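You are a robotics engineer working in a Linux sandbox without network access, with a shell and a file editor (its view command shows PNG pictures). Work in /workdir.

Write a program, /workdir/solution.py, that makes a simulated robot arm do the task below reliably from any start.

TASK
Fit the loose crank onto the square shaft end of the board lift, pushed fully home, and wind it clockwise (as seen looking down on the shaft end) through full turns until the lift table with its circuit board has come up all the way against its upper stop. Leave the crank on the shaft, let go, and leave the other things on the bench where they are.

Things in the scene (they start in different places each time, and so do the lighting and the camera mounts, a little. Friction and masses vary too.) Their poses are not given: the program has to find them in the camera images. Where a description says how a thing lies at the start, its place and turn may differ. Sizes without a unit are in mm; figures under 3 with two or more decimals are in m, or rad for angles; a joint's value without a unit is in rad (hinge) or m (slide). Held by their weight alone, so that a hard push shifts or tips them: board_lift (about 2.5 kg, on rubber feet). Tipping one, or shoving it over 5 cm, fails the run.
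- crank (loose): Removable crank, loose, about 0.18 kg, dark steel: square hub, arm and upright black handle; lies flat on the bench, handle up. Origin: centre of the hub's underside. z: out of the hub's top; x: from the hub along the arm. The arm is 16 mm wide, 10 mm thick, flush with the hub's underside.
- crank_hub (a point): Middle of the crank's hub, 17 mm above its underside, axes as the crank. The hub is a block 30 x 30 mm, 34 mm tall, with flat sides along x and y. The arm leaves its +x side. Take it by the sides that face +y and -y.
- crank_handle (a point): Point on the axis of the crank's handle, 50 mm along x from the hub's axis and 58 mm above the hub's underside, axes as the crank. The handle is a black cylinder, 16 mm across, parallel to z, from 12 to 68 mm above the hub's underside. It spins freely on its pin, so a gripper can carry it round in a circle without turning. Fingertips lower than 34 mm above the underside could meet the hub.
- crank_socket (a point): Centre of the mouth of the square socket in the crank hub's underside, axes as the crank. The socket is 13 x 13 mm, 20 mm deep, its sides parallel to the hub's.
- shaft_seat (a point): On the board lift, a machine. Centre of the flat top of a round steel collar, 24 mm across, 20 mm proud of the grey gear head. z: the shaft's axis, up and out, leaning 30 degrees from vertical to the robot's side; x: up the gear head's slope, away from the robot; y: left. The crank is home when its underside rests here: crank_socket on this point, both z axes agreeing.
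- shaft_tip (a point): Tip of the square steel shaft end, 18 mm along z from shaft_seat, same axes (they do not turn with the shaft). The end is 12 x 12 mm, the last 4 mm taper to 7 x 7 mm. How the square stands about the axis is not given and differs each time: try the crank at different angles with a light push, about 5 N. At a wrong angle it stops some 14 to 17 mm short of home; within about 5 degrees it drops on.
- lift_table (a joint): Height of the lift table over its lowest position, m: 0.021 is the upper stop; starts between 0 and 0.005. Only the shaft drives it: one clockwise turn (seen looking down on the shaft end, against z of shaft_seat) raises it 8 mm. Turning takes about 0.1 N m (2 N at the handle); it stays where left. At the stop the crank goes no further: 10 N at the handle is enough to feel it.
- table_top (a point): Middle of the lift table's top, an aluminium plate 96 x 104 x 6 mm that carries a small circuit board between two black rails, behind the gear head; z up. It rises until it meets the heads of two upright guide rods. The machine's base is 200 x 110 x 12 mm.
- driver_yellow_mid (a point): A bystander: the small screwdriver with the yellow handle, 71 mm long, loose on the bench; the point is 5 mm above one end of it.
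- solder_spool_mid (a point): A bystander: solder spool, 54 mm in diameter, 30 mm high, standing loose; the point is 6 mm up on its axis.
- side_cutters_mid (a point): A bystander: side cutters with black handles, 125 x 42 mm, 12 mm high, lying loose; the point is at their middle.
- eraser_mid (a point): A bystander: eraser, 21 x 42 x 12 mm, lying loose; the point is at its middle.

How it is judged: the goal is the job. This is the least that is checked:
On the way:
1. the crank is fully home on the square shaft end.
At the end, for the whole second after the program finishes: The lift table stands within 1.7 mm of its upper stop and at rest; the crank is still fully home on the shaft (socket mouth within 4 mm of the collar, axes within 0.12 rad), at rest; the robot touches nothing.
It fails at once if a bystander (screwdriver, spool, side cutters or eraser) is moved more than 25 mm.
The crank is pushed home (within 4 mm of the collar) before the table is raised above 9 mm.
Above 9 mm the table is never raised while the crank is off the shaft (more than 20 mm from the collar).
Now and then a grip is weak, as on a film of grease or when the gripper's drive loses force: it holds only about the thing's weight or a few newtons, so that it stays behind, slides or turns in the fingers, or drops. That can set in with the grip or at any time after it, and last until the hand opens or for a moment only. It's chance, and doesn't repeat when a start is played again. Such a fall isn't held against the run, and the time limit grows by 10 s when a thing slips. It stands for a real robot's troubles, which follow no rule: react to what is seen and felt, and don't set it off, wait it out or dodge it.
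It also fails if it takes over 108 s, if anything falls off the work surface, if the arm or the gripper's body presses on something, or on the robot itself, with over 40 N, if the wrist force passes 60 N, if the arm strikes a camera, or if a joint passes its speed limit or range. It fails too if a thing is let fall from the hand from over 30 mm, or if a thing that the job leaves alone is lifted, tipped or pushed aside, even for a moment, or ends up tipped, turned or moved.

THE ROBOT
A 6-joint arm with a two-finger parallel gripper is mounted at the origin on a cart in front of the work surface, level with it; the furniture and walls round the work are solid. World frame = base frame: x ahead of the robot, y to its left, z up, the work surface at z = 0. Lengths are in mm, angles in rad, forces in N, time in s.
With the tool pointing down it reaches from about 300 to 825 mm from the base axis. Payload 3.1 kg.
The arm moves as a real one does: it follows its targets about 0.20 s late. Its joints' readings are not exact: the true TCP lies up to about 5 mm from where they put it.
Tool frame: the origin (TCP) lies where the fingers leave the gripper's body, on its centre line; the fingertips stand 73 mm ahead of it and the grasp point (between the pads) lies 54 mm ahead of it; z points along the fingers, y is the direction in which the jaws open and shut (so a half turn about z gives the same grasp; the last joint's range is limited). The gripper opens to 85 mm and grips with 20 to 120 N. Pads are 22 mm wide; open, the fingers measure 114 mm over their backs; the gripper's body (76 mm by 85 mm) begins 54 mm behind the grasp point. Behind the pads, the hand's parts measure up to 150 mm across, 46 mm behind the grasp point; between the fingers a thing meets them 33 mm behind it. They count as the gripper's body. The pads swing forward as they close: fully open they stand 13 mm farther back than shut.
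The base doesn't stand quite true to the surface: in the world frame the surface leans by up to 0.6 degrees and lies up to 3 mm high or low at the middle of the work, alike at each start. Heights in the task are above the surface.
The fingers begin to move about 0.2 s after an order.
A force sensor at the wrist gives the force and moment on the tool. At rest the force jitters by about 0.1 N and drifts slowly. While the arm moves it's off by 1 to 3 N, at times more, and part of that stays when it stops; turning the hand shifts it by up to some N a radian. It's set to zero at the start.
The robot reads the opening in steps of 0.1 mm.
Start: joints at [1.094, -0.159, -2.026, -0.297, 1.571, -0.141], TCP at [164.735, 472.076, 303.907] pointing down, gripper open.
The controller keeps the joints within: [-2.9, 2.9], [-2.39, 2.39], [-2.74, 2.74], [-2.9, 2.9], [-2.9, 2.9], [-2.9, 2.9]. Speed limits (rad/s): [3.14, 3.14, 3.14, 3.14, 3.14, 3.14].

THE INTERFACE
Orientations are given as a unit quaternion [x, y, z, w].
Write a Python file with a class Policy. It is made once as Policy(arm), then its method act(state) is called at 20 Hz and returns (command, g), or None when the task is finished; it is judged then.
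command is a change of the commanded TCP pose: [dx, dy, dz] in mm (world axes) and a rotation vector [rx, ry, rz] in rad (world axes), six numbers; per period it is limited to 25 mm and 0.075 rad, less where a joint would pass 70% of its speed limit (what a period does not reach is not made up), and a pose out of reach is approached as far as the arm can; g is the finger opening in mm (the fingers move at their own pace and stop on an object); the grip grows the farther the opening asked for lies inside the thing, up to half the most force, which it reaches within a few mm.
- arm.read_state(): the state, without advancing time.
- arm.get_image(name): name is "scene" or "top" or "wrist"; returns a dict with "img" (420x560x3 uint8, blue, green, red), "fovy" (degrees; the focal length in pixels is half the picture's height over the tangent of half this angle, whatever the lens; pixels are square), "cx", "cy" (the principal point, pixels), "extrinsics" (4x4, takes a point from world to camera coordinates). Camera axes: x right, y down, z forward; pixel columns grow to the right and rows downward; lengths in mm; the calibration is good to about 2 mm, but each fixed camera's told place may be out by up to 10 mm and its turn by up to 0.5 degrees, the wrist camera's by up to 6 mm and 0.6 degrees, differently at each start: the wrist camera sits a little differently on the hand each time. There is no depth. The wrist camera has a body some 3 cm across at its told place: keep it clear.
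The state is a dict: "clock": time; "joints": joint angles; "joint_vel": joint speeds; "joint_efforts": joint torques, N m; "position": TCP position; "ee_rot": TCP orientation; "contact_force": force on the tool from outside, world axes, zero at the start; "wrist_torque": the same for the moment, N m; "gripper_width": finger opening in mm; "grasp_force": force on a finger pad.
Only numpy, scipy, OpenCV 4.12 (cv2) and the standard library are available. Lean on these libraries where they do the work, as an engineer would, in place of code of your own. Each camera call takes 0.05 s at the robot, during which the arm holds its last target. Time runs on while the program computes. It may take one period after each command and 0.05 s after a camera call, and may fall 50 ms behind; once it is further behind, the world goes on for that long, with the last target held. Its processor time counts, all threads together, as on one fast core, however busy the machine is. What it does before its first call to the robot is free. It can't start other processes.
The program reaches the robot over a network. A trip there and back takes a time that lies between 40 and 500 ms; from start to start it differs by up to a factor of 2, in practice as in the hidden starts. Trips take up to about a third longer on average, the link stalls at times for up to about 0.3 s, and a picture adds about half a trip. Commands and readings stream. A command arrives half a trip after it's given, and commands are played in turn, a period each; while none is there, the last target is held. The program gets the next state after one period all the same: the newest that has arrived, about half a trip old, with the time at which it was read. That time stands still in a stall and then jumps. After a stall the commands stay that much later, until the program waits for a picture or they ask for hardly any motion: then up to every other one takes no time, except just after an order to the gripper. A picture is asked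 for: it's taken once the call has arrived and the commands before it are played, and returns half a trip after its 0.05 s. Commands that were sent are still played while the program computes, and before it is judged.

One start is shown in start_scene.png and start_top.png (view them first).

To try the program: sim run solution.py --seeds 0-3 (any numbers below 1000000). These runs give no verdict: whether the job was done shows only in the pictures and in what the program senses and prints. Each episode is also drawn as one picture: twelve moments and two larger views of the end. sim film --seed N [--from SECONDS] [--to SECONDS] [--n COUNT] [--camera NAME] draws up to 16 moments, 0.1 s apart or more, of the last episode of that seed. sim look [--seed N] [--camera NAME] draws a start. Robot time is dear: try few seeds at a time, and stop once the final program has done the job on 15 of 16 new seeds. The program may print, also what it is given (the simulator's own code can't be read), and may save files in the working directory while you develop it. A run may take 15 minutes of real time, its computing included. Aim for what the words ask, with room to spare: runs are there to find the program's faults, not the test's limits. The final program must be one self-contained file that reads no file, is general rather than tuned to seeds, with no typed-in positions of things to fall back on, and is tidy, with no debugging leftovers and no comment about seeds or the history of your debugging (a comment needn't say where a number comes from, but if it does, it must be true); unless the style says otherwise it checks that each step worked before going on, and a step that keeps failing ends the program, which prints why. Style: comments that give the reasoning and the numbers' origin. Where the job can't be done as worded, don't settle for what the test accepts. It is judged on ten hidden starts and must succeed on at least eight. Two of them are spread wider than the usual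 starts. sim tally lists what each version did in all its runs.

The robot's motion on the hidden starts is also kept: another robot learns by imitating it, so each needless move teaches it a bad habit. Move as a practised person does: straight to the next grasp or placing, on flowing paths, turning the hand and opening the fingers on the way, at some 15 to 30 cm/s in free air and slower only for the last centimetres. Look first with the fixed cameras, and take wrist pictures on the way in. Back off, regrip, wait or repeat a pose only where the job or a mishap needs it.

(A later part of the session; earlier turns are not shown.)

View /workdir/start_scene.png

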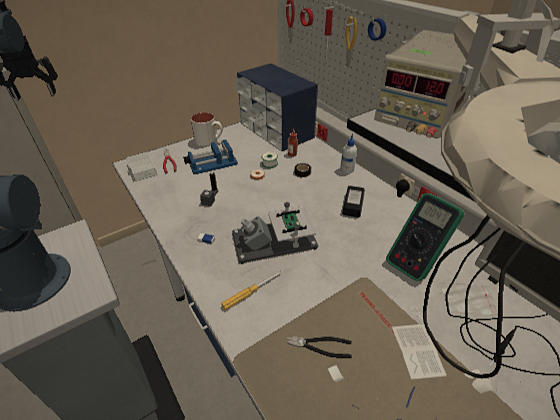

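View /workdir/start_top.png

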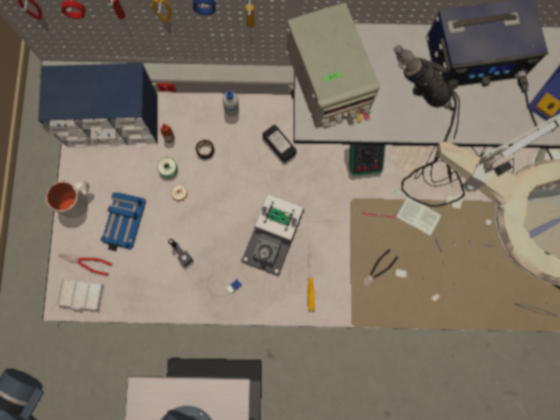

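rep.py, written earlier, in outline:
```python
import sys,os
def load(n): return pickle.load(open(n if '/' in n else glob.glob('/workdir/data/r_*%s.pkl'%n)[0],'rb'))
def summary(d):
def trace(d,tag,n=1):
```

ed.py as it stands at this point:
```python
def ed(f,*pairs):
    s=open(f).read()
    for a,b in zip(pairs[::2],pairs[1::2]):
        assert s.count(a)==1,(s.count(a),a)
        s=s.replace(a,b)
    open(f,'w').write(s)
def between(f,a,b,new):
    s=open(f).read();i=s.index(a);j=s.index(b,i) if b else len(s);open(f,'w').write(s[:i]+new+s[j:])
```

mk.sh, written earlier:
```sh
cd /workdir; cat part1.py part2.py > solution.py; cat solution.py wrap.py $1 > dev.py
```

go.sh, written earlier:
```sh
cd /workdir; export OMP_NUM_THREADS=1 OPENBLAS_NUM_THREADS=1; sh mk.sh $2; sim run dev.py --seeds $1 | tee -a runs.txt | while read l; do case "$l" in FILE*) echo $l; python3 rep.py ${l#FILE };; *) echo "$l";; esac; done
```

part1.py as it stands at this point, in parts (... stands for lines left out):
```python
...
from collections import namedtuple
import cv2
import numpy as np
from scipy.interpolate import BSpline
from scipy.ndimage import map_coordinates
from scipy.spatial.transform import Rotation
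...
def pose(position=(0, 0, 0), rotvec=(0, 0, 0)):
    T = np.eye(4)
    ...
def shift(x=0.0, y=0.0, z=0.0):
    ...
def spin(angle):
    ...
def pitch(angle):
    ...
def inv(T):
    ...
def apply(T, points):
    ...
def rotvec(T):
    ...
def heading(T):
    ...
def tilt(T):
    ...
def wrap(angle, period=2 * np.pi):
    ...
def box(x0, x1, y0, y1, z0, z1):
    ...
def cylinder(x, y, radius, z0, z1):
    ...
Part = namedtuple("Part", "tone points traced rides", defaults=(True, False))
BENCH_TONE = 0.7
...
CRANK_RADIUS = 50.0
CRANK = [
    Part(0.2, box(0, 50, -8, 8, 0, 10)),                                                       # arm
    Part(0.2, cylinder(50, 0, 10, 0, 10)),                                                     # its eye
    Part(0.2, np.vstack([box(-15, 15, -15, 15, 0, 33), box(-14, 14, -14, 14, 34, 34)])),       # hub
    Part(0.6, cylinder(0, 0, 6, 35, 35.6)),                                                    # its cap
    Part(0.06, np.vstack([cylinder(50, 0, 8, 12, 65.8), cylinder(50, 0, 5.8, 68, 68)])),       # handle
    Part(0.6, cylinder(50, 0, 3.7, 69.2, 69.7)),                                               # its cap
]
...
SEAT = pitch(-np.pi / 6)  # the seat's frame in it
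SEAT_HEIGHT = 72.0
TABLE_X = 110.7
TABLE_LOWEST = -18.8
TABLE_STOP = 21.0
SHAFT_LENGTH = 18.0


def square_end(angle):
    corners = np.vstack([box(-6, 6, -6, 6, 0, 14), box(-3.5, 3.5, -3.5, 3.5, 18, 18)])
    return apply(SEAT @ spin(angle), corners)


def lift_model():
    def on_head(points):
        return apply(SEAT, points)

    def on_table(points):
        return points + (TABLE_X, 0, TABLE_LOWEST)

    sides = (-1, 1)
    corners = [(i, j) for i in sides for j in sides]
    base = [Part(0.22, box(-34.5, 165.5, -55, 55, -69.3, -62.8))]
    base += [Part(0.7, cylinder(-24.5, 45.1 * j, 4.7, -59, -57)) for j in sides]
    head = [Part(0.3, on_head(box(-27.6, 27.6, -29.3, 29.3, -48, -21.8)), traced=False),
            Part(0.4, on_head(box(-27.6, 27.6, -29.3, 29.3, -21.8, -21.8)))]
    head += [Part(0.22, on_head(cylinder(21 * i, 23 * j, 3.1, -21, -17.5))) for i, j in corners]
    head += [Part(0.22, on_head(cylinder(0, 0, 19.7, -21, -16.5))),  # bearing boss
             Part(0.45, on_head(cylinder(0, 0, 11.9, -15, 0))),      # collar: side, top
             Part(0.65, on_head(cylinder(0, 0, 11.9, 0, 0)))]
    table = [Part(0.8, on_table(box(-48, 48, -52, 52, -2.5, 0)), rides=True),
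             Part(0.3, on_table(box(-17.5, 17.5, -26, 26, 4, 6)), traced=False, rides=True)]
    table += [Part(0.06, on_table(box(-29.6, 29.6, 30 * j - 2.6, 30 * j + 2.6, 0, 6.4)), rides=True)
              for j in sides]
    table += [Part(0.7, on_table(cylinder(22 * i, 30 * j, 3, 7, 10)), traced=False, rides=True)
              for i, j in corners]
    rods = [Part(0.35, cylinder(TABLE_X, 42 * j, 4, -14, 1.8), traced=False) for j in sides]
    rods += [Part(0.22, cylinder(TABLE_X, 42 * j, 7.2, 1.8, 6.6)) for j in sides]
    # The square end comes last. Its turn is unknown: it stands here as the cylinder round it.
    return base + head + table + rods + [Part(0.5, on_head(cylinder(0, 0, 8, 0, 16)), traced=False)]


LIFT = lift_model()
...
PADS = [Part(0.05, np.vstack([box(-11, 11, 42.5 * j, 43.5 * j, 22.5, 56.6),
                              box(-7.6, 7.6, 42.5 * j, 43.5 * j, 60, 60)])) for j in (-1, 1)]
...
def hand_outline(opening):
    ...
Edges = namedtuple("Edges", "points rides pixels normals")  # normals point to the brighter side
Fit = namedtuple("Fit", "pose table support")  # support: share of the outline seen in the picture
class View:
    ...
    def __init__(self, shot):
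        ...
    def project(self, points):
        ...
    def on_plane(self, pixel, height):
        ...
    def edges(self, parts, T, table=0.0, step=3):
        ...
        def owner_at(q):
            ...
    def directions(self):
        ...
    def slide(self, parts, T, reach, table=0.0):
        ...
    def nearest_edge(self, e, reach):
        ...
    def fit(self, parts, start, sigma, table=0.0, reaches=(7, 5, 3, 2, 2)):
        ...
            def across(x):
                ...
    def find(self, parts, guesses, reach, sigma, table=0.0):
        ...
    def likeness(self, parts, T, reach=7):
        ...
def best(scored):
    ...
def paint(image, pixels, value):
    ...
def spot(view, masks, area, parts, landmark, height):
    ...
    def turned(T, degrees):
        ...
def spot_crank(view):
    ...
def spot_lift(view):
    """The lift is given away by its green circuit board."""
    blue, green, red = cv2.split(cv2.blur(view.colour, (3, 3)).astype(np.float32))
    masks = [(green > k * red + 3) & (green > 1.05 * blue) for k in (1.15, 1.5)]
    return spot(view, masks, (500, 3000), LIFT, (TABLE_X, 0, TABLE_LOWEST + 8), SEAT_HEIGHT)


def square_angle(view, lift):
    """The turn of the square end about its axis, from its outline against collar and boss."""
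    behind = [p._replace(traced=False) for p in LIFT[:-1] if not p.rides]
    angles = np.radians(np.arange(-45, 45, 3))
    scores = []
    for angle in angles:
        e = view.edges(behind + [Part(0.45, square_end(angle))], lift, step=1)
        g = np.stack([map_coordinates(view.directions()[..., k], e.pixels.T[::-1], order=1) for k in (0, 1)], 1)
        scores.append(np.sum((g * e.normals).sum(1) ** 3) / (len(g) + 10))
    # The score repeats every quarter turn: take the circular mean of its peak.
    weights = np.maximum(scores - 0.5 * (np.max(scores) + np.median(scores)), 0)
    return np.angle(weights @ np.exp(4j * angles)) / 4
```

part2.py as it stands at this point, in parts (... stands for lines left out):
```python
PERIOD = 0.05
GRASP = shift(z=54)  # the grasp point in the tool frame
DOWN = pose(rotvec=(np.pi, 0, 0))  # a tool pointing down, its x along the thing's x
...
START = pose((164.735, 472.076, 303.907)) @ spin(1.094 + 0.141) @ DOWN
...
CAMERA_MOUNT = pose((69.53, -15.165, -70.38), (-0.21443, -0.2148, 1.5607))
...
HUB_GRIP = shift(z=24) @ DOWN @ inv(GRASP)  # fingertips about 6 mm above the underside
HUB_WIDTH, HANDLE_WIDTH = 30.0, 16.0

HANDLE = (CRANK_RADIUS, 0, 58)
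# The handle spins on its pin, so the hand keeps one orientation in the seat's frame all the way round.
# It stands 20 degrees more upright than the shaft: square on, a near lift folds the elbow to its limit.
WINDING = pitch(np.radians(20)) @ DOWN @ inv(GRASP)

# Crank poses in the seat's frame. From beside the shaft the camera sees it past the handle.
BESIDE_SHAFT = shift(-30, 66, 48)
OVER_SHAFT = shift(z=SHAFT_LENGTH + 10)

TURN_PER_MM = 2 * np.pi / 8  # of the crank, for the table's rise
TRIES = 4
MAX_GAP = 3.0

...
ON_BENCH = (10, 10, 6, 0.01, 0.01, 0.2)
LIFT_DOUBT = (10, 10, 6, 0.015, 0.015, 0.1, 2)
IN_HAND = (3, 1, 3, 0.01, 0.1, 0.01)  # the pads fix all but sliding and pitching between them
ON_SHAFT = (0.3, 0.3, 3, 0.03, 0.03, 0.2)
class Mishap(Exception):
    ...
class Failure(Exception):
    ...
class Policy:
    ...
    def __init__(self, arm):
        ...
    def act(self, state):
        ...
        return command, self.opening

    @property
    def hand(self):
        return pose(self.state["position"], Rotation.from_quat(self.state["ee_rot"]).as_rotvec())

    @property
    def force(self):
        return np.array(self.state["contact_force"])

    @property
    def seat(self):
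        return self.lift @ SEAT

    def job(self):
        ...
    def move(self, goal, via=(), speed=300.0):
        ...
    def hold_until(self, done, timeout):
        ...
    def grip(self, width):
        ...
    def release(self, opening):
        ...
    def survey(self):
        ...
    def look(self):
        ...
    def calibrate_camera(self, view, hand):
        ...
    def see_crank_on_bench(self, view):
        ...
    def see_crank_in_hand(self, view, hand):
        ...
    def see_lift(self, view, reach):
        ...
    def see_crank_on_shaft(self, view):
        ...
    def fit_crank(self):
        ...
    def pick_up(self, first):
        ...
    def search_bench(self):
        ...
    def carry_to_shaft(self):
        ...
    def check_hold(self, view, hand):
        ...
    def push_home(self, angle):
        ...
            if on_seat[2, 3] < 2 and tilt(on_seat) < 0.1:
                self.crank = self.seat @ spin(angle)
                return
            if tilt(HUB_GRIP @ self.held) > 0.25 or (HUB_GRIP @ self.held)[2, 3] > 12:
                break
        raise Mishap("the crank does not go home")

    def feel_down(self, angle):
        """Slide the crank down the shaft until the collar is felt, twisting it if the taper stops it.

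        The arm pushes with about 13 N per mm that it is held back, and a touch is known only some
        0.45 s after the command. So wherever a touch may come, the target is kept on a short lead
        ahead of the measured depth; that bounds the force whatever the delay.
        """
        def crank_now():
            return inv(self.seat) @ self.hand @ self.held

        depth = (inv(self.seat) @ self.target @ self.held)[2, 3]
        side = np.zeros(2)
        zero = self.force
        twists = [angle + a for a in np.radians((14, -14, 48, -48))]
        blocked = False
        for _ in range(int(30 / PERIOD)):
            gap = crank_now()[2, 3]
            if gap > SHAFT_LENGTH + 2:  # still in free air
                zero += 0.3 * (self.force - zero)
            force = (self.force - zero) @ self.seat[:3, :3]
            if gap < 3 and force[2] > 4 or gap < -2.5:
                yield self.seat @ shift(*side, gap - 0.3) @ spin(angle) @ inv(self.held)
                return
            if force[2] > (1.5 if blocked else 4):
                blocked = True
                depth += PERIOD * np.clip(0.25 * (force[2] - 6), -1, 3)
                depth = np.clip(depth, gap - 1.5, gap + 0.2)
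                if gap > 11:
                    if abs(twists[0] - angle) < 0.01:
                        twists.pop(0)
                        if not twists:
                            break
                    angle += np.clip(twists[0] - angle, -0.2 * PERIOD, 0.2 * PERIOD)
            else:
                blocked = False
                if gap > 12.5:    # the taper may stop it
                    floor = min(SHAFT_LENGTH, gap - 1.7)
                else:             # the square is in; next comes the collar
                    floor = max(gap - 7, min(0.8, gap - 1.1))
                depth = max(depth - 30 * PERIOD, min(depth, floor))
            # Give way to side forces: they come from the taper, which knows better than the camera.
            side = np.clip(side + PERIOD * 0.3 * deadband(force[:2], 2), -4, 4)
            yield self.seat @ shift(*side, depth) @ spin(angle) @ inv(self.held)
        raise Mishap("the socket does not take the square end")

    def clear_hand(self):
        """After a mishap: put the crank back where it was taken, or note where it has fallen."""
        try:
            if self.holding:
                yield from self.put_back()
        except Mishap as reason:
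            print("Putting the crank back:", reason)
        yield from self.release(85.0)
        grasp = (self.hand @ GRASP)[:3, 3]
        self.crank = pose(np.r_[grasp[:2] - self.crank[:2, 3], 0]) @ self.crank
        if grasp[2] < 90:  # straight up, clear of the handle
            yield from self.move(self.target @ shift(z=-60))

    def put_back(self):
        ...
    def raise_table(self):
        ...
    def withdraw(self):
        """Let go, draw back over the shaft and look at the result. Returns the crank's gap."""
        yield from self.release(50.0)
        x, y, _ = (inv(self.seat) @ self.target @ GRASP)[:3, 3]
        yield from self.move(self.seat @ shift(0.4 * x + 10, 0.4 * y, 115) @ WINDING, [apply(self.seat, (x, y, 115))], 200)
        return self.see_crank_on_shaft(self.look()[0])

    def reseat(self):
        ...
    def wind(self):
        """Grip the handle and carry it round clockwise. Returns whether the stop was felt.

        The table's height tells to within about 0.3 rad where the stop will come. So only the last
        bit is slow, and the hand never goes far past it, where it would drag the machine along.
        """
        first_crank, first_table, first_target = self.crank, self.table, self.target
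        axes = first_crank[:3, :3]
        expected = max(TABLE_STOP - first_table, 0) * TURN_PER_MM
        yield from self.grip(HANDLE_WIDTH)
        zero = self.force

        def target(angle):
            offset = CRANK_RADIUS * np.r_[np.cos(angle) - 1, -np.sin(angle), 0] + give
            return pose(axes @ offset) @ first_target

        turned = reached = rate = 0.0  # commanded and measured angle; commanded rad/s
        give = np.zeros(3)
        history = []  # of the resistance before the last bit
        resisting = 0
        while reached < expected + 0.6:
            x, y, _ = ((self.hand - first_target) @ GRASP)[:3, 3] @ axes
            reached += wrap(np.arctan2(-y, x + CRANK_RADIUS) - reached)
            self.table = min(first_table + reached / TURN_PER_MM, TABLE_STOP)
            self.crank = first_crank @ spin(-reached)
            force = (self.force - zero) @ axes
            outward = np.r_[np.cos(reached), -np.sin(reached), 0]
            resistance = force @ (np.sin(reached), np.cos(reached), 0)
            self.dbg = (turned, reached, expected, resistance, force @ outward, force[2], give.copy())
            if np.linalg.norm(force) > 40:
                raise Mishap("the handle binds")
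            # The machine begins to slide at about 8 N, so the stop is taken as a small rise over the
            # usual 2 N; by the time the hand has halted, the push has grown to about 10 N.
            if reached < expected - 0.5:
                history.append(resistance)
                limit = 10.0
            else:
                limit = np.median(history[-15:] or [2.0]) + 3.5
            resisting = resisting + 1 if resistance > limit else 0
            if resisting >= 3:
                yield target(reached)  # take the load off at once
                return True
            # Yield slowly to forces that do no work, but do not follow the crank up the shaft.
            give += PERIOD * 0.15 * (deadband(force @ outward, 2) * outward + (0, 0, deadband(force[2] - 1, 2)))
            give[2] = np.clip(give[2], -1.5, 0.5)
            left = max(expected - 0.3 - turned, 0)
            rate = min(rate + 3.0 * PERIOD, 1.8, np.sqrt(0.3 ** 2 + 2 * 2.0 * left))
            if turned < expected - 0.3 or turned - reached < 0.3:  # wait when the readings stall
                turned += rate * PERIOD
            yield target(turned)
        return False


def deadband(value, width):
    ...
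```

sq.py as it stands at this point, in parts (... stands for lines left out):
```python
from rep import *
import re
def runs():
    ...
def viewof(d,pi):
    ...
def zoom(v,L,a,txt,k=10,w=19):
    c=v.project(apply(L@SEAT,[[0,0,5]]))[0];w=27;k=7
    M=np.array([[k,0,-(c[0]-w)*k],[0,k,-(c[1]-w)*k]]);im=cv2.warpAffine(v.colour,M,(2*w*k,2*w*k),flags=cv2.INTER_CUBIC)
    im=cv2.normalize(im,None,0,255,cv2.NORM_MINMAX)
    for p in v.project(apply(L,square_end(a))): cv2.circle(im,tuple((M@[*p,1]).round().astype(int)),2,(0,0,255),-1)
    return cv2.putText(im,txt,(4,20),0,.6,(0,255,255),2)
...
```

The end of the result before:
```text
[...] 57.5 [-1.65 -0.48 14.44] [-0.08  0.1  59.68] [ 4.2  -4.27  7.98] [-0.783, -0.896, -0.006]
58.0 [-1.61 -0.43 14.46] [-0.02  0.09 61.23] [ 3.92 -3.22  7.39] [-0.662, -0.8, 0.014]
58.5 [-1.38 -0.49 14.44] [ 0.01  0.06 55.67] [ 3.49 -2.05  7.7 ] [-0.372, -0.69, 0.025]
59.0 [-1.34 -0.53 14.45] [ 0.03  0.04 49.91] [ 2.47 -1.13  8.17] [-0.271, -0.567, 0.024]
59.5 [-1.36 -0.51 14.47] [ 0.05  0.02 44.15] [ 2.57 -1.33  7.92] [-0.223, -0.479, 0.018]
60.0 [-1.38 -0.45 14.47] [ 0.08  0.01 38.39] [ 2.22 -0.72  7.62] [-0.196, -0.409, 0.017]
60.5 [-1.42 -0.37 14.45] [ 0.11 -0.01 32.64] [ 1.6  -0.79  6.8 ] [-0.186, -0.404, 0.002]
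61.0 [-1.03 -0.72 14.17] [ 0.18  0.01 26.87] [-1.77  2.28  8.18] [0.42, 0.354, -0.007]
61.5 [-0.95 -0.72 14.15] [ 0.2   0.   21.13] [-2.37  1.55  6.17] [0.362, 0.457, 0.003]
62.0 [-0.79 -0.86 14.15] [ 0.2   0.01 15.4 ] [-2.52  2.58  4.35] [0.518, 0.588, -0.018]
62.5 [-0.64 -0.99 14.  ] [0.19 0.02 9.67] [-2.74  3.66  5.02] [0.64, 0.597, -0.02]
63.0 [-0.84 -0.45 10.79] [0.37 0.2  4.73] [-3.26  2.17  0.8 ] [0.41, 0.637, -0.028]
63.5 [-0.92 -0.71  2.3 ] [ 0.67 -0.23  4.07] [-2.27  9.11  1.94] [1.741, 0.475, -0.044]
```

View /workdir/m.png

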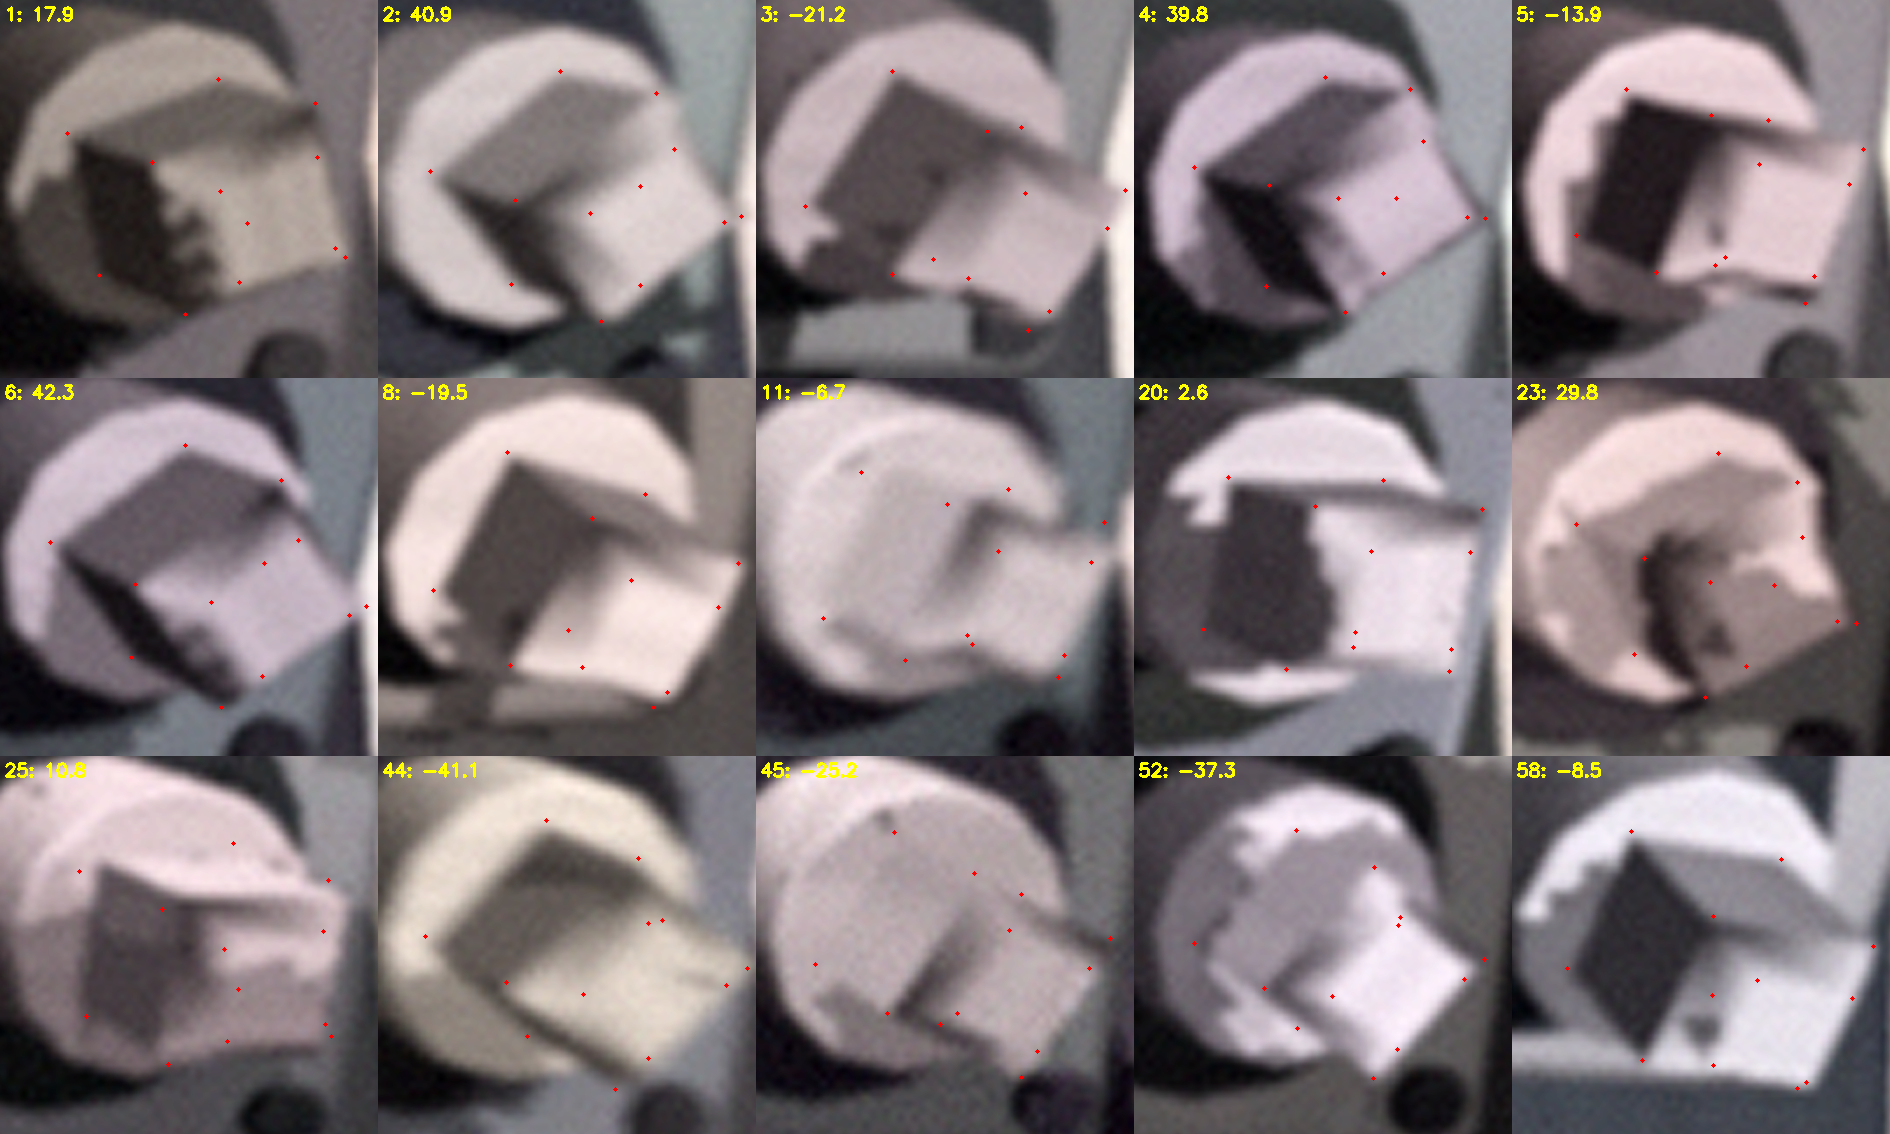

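```bash
cd /workdir; export OMP_NUM_THREADS=1 OPENBLAS_NUM_THREADS=1; cat > bench.py <<'E'
from sq import *
def Hs(st): return pose(st['position'],Rotation.from_quat(st['ee_rot']).as_rotvec())
def truth(d):
    w=[l for l in d['log'] if l[4]]
    if not w: return None
    ang=lambda l:(lambda p:np.arctan2(p[1],p[0]))((inv(l[5]@SEAT)@Hs(l[1])@GRASP)[:3,3])
    tot=ang(w[0])-ang(w[-1]);e=(21-[f[3] for f in d['fits'] if f[1]=='lift'][0])*TURN_PER_MM
    return 21-(e+wrap(tot-e)-.2)/TURN_PER_MM
DATA=[]
for s,fs in sorted(runs().items()):
    d=load(fs[-1]);idx=sorted({f[0] for f in d['fits'] if f[1]=='lift'});DATA.append((s,truth(d),[viewof(d,i) for i in(idx[0],idx[1],idx[-1])]))
def evaluate(name,parts,show=False):
    E=[];P=[]
    for s,h,vs in DATA:
        fs=[v.fit(parts,L,LIFT_DOUBT,2.5 if k<2 else 21) for k,(v,L,t) in enumerate(vs)]
        E.append([fs[0].table-h,fs[1].table-h,fs[2].table-21]);P.append((inv(fs[0].pose)@fs[1].pose)[:3,3])
        if show: print(s,'%.2f'%h,np.array(E[-1]),P[-1],np.array([f.support for f in fs]))
    E=np.array(E);print(name,'mean',E.mean(0),'sd',E.std(0),'max',abs(E-E.mean(0)).max(0),'pose23',np.mean(P,0),np.std(P,0))
E
cat > t12.py <<'E'
from bench import *
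import rep
evaluate('now',LIFT,True)
k=[i for i,p in enumerate(LIFT) if p.rides]
def var(tr): return [p._replace(traced=tr(k.index(i))) if i in k else p for i,p in enumerate(LIFT)]
evaluate('rails',var(lambda j:j in(2,3)))
evaluate('rails+screws',var(lambda j:j>=2))
evaluate('rails+screws+pcb',var(lambda j:j>=1))
evaluate('screws',var(lambda j:j>=4))
evaluate('pcb',var(lambda j:j==1))
ims=[]
for s,h,vs in DATA[2:14]:
    v,L,t=vs[1];ims.append(around(draw(v,var(lambda j:j>=1),L,h,3),v,apply(L,[110,0,-12]),78,3))
tile(ims,4)
E
python3 t12.py
```

View /workdir/m.png

```text
1 1.55 [ 0.74  0.35 -3.02] [ 0.25 -0.15  0.28] [0.81 0.88 0.75]
2 3.04 [-0.62 -0.11  0.11] [1.06 1.55 0.  ] [0.9  0.93 0.94]
3 0.42 [-0.12 -0.24  0.57] [0.61 0.85 0.67] [0.83 0.96 0.94]
4 3.06 [-0.12 -0.08 -1.43] [ 0.03 -0.19  0.21] [0.87 0.94 0.87]
5 0.29 [0.07 0.17 1.01] [0.48 1.14 0.19] [0.83 0.98 0.94]
6 4.99 [0.36 0.02 0.86] [ 0.34 -0.07  0.34] [0.84 0.94 0.89]
8 4.41 [-0.5  -0.26  0.49] [ 1.26  0.79 -0.28] [0.84 0.97 0.96]
11 0.10 [1.13 1.19 2.8 ] [ 1.11  1.01 -1.64] [0.77 0.97 0.88]
20 1.85 [-0.36 -0.36  0.16] [-0.35  0.91  0.91] [0.82 0.93 0.91]
23 3.30 [-0.38 -0.25  0.62] [0.44 0.48 0.11] [0.89 0.93 0.95]
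25 -0.08 [1.54 1.76 3.16] [0.69 0.19 0.8 ] [0.82 0.91 0.88]
44 0.84 [1.77 1.55 2.28] [ 1.07  1.48 -0.15] [0.8  0.88 0.92]
45 2.53 [0.11 2.4  3.08] [ 0.52  0.56 -0.1 ] [0.8  0.92 0.85]
52 2.63 [-0.85 -1.36 -1.39] [0.33 1.5  0.39] [0.91 0.96 0.91]
58 4.03 [0.01 0.05 0.74] [0.01 0.9  0.81] [0.88 0.95 0.93]
now mean [0.18 0.32 0.67] sd [0.76 0.95 1.68] max [1.58 2.08 3.69] pose23 [0.52 0.73 0.17] [0.44 0.57 0.6 ]
rails mean [-0.31 -0.03  0.03] sd [0.24 0.15 0.25] max [0.52 0.35 0.62] pose23 [0.45 0.75 0.2 ] [0.44 0.58 0.52]
rails+screws mean [-0.33 -0.02  0.07] sd [0.27 0.15 0.26] max [0.52 0.32 0.64] pose23 [0.44 0.75 0.2 ] [0.44 0.58 0.53]
rails+screws+pcb mean [-0.76 -1.04 -0.26] sd [0.37 0.61 0.65] max [0.77 1.18 2.1 ] pose23 [0.33 0.82 0.33] [0.46 0.59 0.57]
screws mean [1.23 1.31 0.58] sd [0.39 0.7  0.69] max [0.86 2.23 1.35] pose23 [0.46 0.77 0.22] [0.45 0.59 0.54]
pcb mean [-1.89 -2.53 -1.2 ] sd [0.65 0.96 1.71] max [1.43 1.79 3.69] pose23 [0.5  0.82 0.41] [0.47 0.59 0.59]
```

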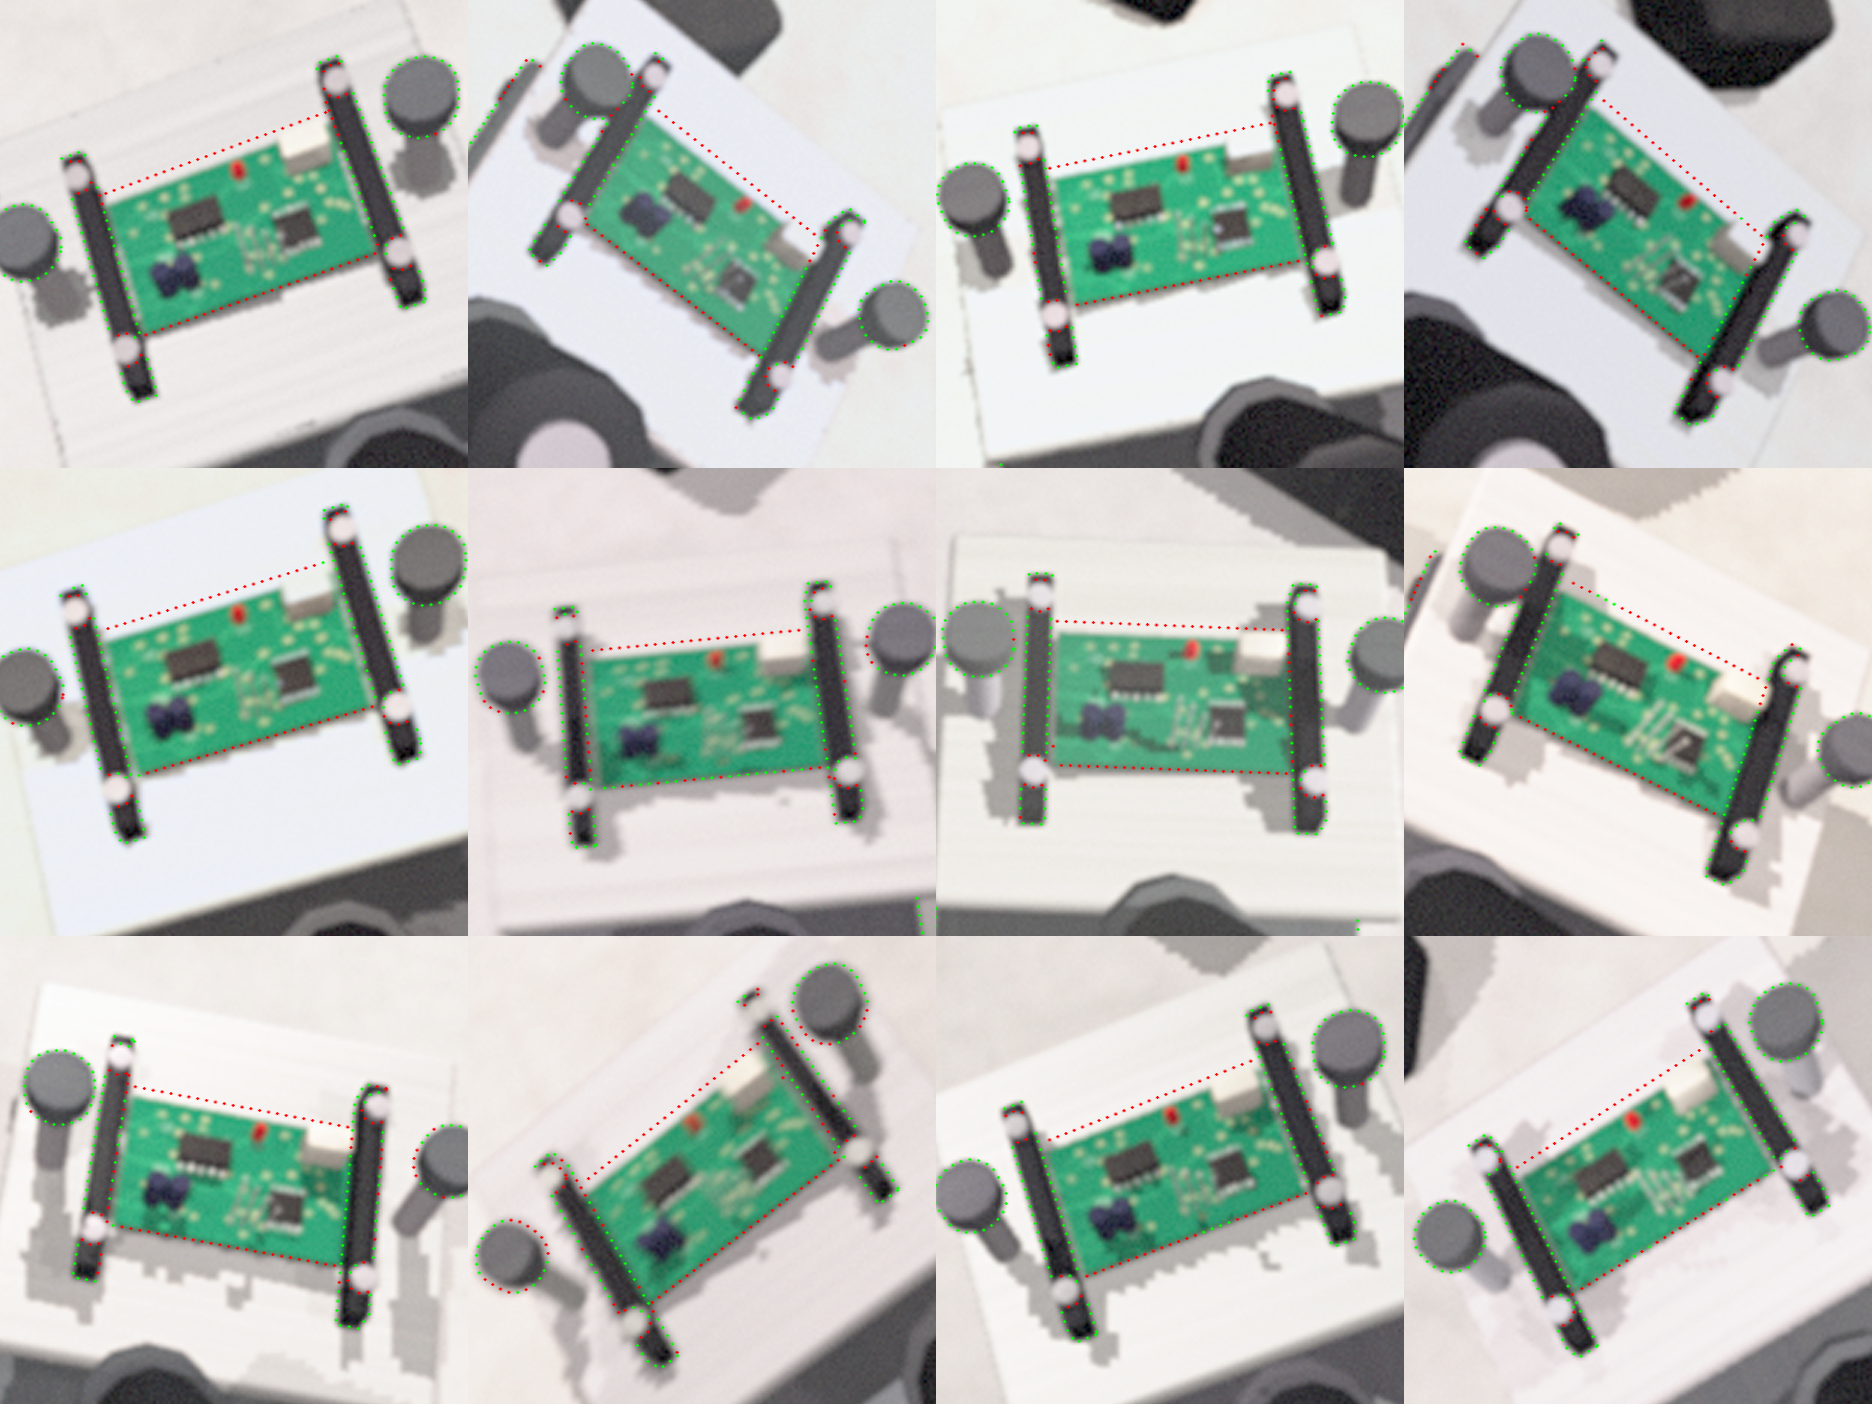

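```bash
cd /workdir; export OMP_NUM_THREADS=1 OPENBLAS_NUM_THREADS=1; python3 - <<'E'
from ed import *
ed('part1.py','''    table = [Part(0.8, on_table(box(-48, 48, -52, 52, -2.5, 0)), rides=True),''','''    # Only the rails tell the table's height: the plate's edge is bright or dark as the light falls.
    table = [Part(0.8, on_table(box(-48, 48, -52, 52, -6, 0)), traced=False, rides=True),''')
E
sh mk.sh; cat > t13.py <<'E'
from bench import *
def sq2(view,lift,half=5.8,z0=0.4,tip=4.5,noise=1.0,power=4,jit=1.0,full=False):
    g=np.dstack([cv2.Sobel(view.grey,-1,*d,scale=1/8) for d in((1,0),(0,1))]);g/=np.sqrt((g*g).sum(2,keepdims=True)+noise**2)
    S=lift@SEAT;eye=apply(inv(S),view.camera[:3,3]);angles=np.radians(np.arange(-45,45,1.5));t=np.linspace(.12,.88,10)[:,None];sc=[]
    for a in angles:
        E=[]
        for k in range(4):
            T=spin(a+k*np.pi/2);front=eye@T[:3,0]>half;nxt=eye@T[:3,1]>half
            E.append(apply(T,[[half,-half,14],[half,half,14]]))
            if front:E.append(apply(T,[[half,-half,z0],[half,half,z0]]))
            if front or nxt:E.append(apply(T,[[half,half,z0],[half,half,14]]))
        uv=view.project(apply(S,np.vstack(E))).reshape(-1,2,2);d=uv[:,1]-uv[:,0];L=np.linalg.norm(d,axis=1);n=d[:,::-1]*[1,-1]/L[:,None]
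        off=np.linspace(-jit,jit,5)
        q=uv[:,0,None,None]+d[:,None,None]*t[None,None]+n[:,None,None]*off[None,:,None,None]
        c=sum(map_coordinates(g[...,k],[q[...,1],q[...,0]],order=1)*n[:,k,None,None] for k in(0,1))
        sc.append((abs((c*abs(c)**(power-1)).mean(2)).max(1)*L).sum())
    sc=np.array(sc);w=np.maximum(sc-.5*(sc.max()+np.median(sc)),0);a=np.angle(w@np.exp(4j*angles))/4
    return a
rows=[];ims=[]
for s,h,vs in DATA:
    v,L,t=vs[0];L=v.fit(LIFT,L,LIFT_DOUBT,h).pose
    r=[square_angle(v,L),sq2(v,L),sq2(v,L,power=8),sq2(v,L,power=8,noise=.5),sq2(v,L,power=16,noise=.5),sq2(v,L,power=4,jit=.5),sq2(v,L,power=8,noise=.7,jit=1.5),sq2(v,L,power=2,noise=3)]
    print(s,np.degrees(r).round(1));ims.append(zoom(v,L,r[3],'%d %.1f'%(s,np.degrees(r[3]))))
tile(ims,5)
E
python3 t13.py
```

View /workdir/m.png

```text
1 [17.8 16.5 17.1 17.1 17.3 17.  16.7 16.2]
2 [40.8 40.2 40.1 39.8 40.  39.8 40.3 40.9]
3 [-21.2 -20.3 -21.  -20.7 -21.4 -21.4 -19.9 -20.6]
4 [39.9 39.5 39.4 39.5 39.5 39.3 39.8 39.5]
5 [-14.1  -9.6 -10.5 -10.4 -11.6 -10.8  -9.9  -9. ]
6 [ 41.9  44.6  44.2  44.   43.8  44.3  44.2 -44.6]
8 [-19.7 -17.6 -18.3 -18.2 -18.4 -18.9 -17.4 -17.5]
11 [ -8.5 -14.7 -15.6 -15.2 -16.1 -15.7 -14.8 -14.9]
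20 [ 2.6 -0.8 -0.6 -0.6 -0.1 -0.1 -0.8 -0.6]
23 [29.5 27.4 27.7 27.4 27.7 27.4 27.7 28. ]
25 [10.4 -1.5 -1.1 -1.3 -0.9 -1.2 -1.2 -1.3]
44 [-41.3 -34.7 -35.3 -35.3 -36.2 -37.1 -33.8 -34.2]
45 [-25.5 -25.2 -26.2 -24.9 -26.3 -23.6 -27.  -25.1]
52 [-38.4 -41.  -40.3 -40.9 -40.3 -40.2 -40.6 -40. ]
58 [-8.5 -6.1 -6.7 -6.7 -7.  -6.5 -6.2 -5.6]
```

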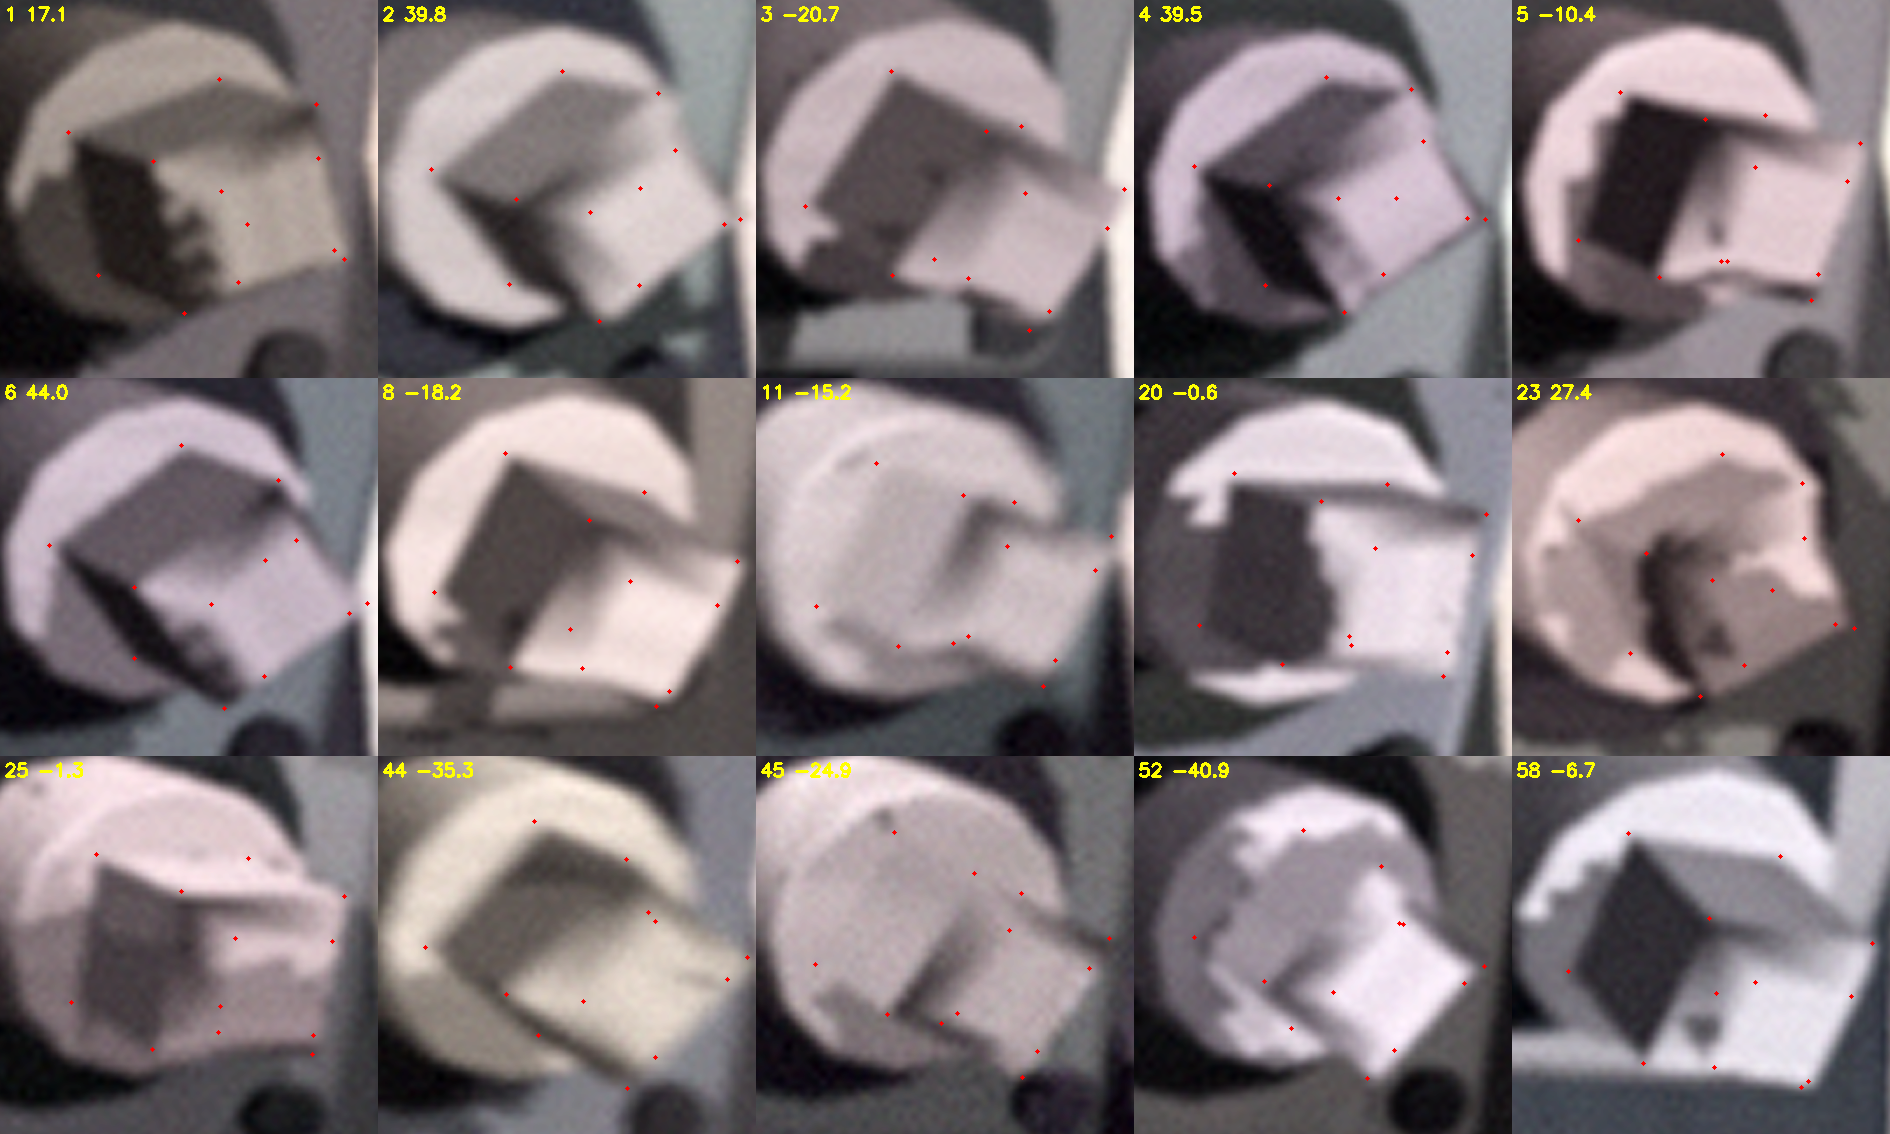

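```bash
cd /workdir; export OMP_NUM_THREADS=1 OPENBLAS_NUM_THREADS=1; python3 - <<'E'
from ed import *
between('part1.py','def square_angle',None,'''def square_angle(view, lift):
    """The turn of the square end about its axis, from how well its edges line up with the picture's.

    Its faces may be lighter or darker than what lies behind them, so each edge may have either sense.
    """
    seat = lift @ SEAT
    eye = apply(inv(seat), view.camera[:3, 3])
    angles = np.radians(np.arange(-45, 45, 1.5))
    scores = []
    for angle in angles:
        lines = []
        for side in range(4):
            T = spin(angle + side * np.pi / 2)
            seen, next_seen = eye @ T[:3, :2] > 6
            lines.append(apply(T, [(5.8, -5.8, 14), (5.8, 5.8, 14)]))       # where the taper begins
            if seen:
                lines.append(apply(T, [(5.8, -5.8, 0.4), (5.8, 5.8, 0.4)]))  # its foot on the collar
            if seen or next_seen:
                lines.append(apply(T, [(5.8, 5.8, 0.4), (5.8, 5.8, 14)]))    # its corner
        ends = view.project(apply(seat, np.vstack(lines))).reshape(-1, 2, 1, 1, 2)
        run = ends[:, 1] - ends[:, 0]
        length = np.linalg.norm(run, axis=-1, keepdims=True) + 1e-9
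        normal = run[..., ::-1] * (1, -1) / length
        # Samples: [line, offset across it of up to a pixel, place along it, u and v].
        q = ends[:, 0] + normal * np.linspace(-1, 1, 5)[:, None, None] + run * np.linspace(0.12, 0.88, 10)[:, None]
        cosine = sum(map_coordinates(view.directions()[..., k], [q[..., 1], q[..., 0]], order=1) * normal[..., k]
                     for k in (0, 1))
        scores.append(abs(np.mean(cosine ** 5, axis=2)).max(axis=1) @ length.ravel())
    # The score repeats every quarter turn: take the circular mean of its peak.
    weights = np.maximum(scores - 0.5 * (np.max(scores) + np.median(scores)), 0)
    return np.angle(weights @ np.exp(4j * angles)) / 4
''')
between('part1.py','def square_end','def lift_model','')
between('part2.py','    def feel_down','    def clear_hand','''    def feel_down(self, angle):
        """Slide the crank down the shaft until the collar is felt, twisting it if the taper stops it.

        The arm pushes with about 13 N per mm that it is held back, and a touch is known only some
        0.45 s after the command. So wherever a touch may come, the target is kept on a short lead
        ahead of the measured depth; that bounds the force whatever the delay.
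        """
        seat = self.seat
        depth = (inv(seat) @ self.target @ self.held)[2, 3]
        side = np.zeros(2)
        zero = self.wrench
        twist = drag = 0.0  # smoothed torque about the shaft, N m; friction along it, N
        sweeps = None       # the turns still to try
        for _ in range(int(25 / PERIOD)):
            *across, gap = (inv(seat) @ self.hand @ self.held)[:3, 3]
            if gap > SHAFT_LENGTH + 1.5:  # still in free air
                zero += 0.3 * (self.wrench - zero)
            push, torque = (self.wrench - zero) @ seat[:3, 2]
            twist += 0.3 * (torque - twist)
            if gap < 2.5 and push > drag + 4 or gap < -2:
                yield seat @ shift(*side, gap - 0.4) @ spin(angle) @ inv(self.held)
                return
            if gap > 12.5:  # the taper may stop it
                floor = min(SHAFT_LENGTH + 0.5, gap - (1.7 if push < 4 else 0.7 if push < 9 else 0.0))
                if push > 4:
                    if sweeps is None:  # first the way the taper turns it
                        sweeps = [angle + np.copysign(1, twist) * a for a in np.radians((15, -15, 48, -48))]
                    if abs(sweeps[0] - angle) < 0.005:
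                        sweeps.pop(0)
                        if not sweeps:
                            break
                    angle += np.clip(sweeps[0] - angle, -0.2 * PERIOD, 0.2 * PERIOD)
            else:  # the square is in: it knows place and turn better than the camera, so follow it
                floor = max(gap - (7 if push < 4 else 2), min(1.2, gap - 1.2))
                side += 0.1 * np.clip(across - side, -0.5, 0.5) * (np.hypot(*side) < 2.5)
                angle += PERIOD * np.clip(1.5 * deadband(twist, 0.04), -0.12, 0.12)
                if gap > 3:
                    drag += 0.3 * (np.clip(push, 0, 8) - drag)
            depth = max(depth - 30 * PERIOD, floor) if push > 4 else max(depth - 30 * PERIOD, min(depth, floor))
            yield seat @ shift(*side, depth) @ spin(angle) @ inv(self.held)
        raise Mishap("the socket does not take the square end")

''')
ed('part2.py','''    def force(self):
        return np.array(self.state["contact_force"])''','''    def wrench(self):
        """Rows: force and torque. Both drift as the hand turns, so each use takes its own zero."""
        return np.array([self.state["contact_force"], self.state["wrist_torque"]])''',
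'''        zero = self.force

        def target''','''        zero = self.wrench

        def target''','force = (self.force - zero) @ axes','force = (self.wrench - zero)[0] @ axes',
'''        yield from self.move(self.seat @ shift(0.4 * x + 10, 0.4 * y, 115) @ WINDING, [apply(self.seat, (x, y, 115))], 200)
''','''        yield from self.move(self.seat @ shift(y=0.5 * y) @ WITHDRAWN, [apply(self.seat, (x, y, 120))], 200)
''','''
# Crank poses in the seat's frame.''','''WITHDRAWN = shift(15, 0, 115) @ pitch(np.radians(10)) @ DOWN @ inv(GRASP)  # sees crank and table

# Crank poses in the seat's frame.''')
ed('sq.py','square_end(a)','apply(SEAT@spin(a),box(-6,6,-6,6,0,14))')
E
sh mk.sh; python3 - <<'E'
from bench import *
t=time.time();print([(s,round(np.degrees(square_angle(vs[0][0],vs[0][1])),1).item()) for s,h,vs in DATA],(time.time()-t)/len(DATA))
E
sh go.sh 11,25,45,52
```

```text
[(1, 17.3), (2, 40.1), (3, -20.8), (4, 39.3), (5, -9.7), (6, 44.8), (8, -18.0), (11, -15.4), (20, -0.7), (23, 27.7), (25, -1.0), (44, -35.4), (45, -25.9), (52, -40.5), (58, -6.3)] 0.01739648183186849
seed 11: ran (55.63 s, 0.38 s of it while the program computed)
peaks (forces smoothed over 0.04 s; joint_speed as a share of its limit): {'wrist_N': 26.23, 'joint_speed': 0.4}
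printed:
Giving up: the socket does not take the square end
FILE /workdir/data/r_5244324677.pkl
move@0.0 hold_until@4.4 move@4.9 feel_down@7.5 hold_until@11.3 move@12.0 hold_until@13.1 wind@13.7 hold_until@25.3 move@25.7 move@26.5 hold_until@28.6 feel_down@29.2 @54.2
cam [ 3.33 -1.16  0.  ] q range [-0.67 -0.53 -2.64 -1.86  1.57 -0.52] [ 1.09  0.51 -2.03 -0.29  1.82  0.36]
supports p1:0.98 c1:0.93 c2:0.94 l2:0.81(0.3) c3:0.82 l3:0.90(0.3) c4:0.88 l5:0.81(22.1) c5:0.74
insert maxF [ 9.1   5.01 26.06] end [-7.42  4.69 17.87] min grasp 58.39459776878357
wind: reached-expected 0.18  tang 0.0..3.3 rad -5.9..7.0 ax -4.4..11.6 give [0.08 0.62 0.5 ]
seed 25: ran (28.62 s, 0.35 s of it while the program computed)
peaks (forces smoothed over 0.04 s; joint_speed as a share of its limit): {'wrist_N': 21.39, 'joint_speed': 0.37}
printed:
Done: stop reached, table seen at 20.8 mm, crank 1.9 mm off the collar
FILE /workdir/data/r_5214375347.pkl
move@0.0 hold_until@4.0 move@4.5 feel_down@7.4 hold_until@11.4 move@12.0 hold_until@13.1 wind@13.7 hold_until@25.7 move@26.1 @26.9
cam [1.08 4.01 1.77] q range [-0.91 -0.34 -2.66 -1.65  1.56 -0.81] [ 1.09  0.45 -2.03 -0.29  1.96  0.66]
supports p1:0.95 c1:0.92 c2:0.93 l2:0.85(-0.3) c3:0.85 l3:0.97(-0.0) c4:0.85 l5:0.91(20.8) c5:0.80
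insert maxF [0.99 0.64 0.91] end [-1.76  1.31  5.04] min grasp 58.50372791290283
wind: reached-expected 0.19  tang 0.0..3.8 rad -6.6..11.7 ax -3.8..19.3 give [ 1.42 -0.29  0.5 ]
seed 45: ran (29.52 s, 0.4 s of it while the program computed)
peaks (forces smoothed over 0.04 s; joint_speed as a share of its limit): {'wrist_N': 13.28, 'joint_speed': 0.32}
printed:
Done: stop reached, table seen at 21.2 mm, crank 2.0 mm off the collar
FILE /workdir/data/r_5217739481.pkl
move@0.0 hold_until@4.8 move@5.4 feel_down@8.1 hold_until@12.7 move@13.5 hold_until@14.8 wind@15.5 hold_until@26.5 move@27.0 @27.8
cam [ 1.7   0.84 -0.03] q range [-0.83 -0.34 -2.54 -1.62  1.56 -1.03] [ 1.09  0.5  -2.   -0.29  2.08  0.07]
supports p1:0.97 c1:0.97 c2:0.82 l2:0.86(2.3) c3:0.89 l3:0.97(2.6) c4:0.83 l5:0.89(21.2) c5:0.91
insert maxF [0.91 1.39 1.42] end [-0.37  3.03  5.56] min grasp 14.20666566118598
wind: reached-expected 0.30  tang -0.2..3.9 rad -5.4..4.7 ax -4.5..11.4 give [0.42 0.79 0.5 ]
seed 52: ran (26.62 s, 0.45 s of it while the program computed)
peaks (forces smoothed over 0.04 s; joint_speed as a share of its limit): {'wrist_N': 16.04, 'joint_speed': 0.42}
printed:
Done: stop reached, table seen at 21.4 mm, crank 1.1 mm off the collar
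FILE /workdir/data/r_5212637808.pkl
move@0.0 hold_until@4.9 move@5.4 feel_down@8.1 hold_until@11.7 move@12.3 hold_until@13.4 wind@14.0 hold_until@23.8 move@24.1 @25.0
cam [ 2.48  0.96 -3.05] q range [-0.66 -0.32 -2.57 -1.88  1.53 -0.3 ] [ 1.09  0.54 -1.99 -0.29  1.69  0.51]
supports p1:0.96 c1:0.93 c2:0.97 l2:0.92(2.5) c3:0.92 l3:0.97(2.6) c4:0.89 l5:0.95(21.4) c5:0.86
insert maxF [1.94 0.61 0.9 ] end [ 0.06 -0.35  4.66] min grasp 47.54662334918976
wind: reached-expected -0.03  tang -0.7..3.9 rad -7.7..9.4 ax -6.0..12.3 give [-0.75 -1.08 -0.51]
seed 11 drawn, picture: /workdir/pics/film_25_11.png
seed 25 drawn, picture: /workdir/pics/film_25_25.png
seed 45 drawn, picture: /workdir/pics/film_25_45.png
seed 52 drawn, picture: /workdir/pics/film_25_52.png
4 run
```

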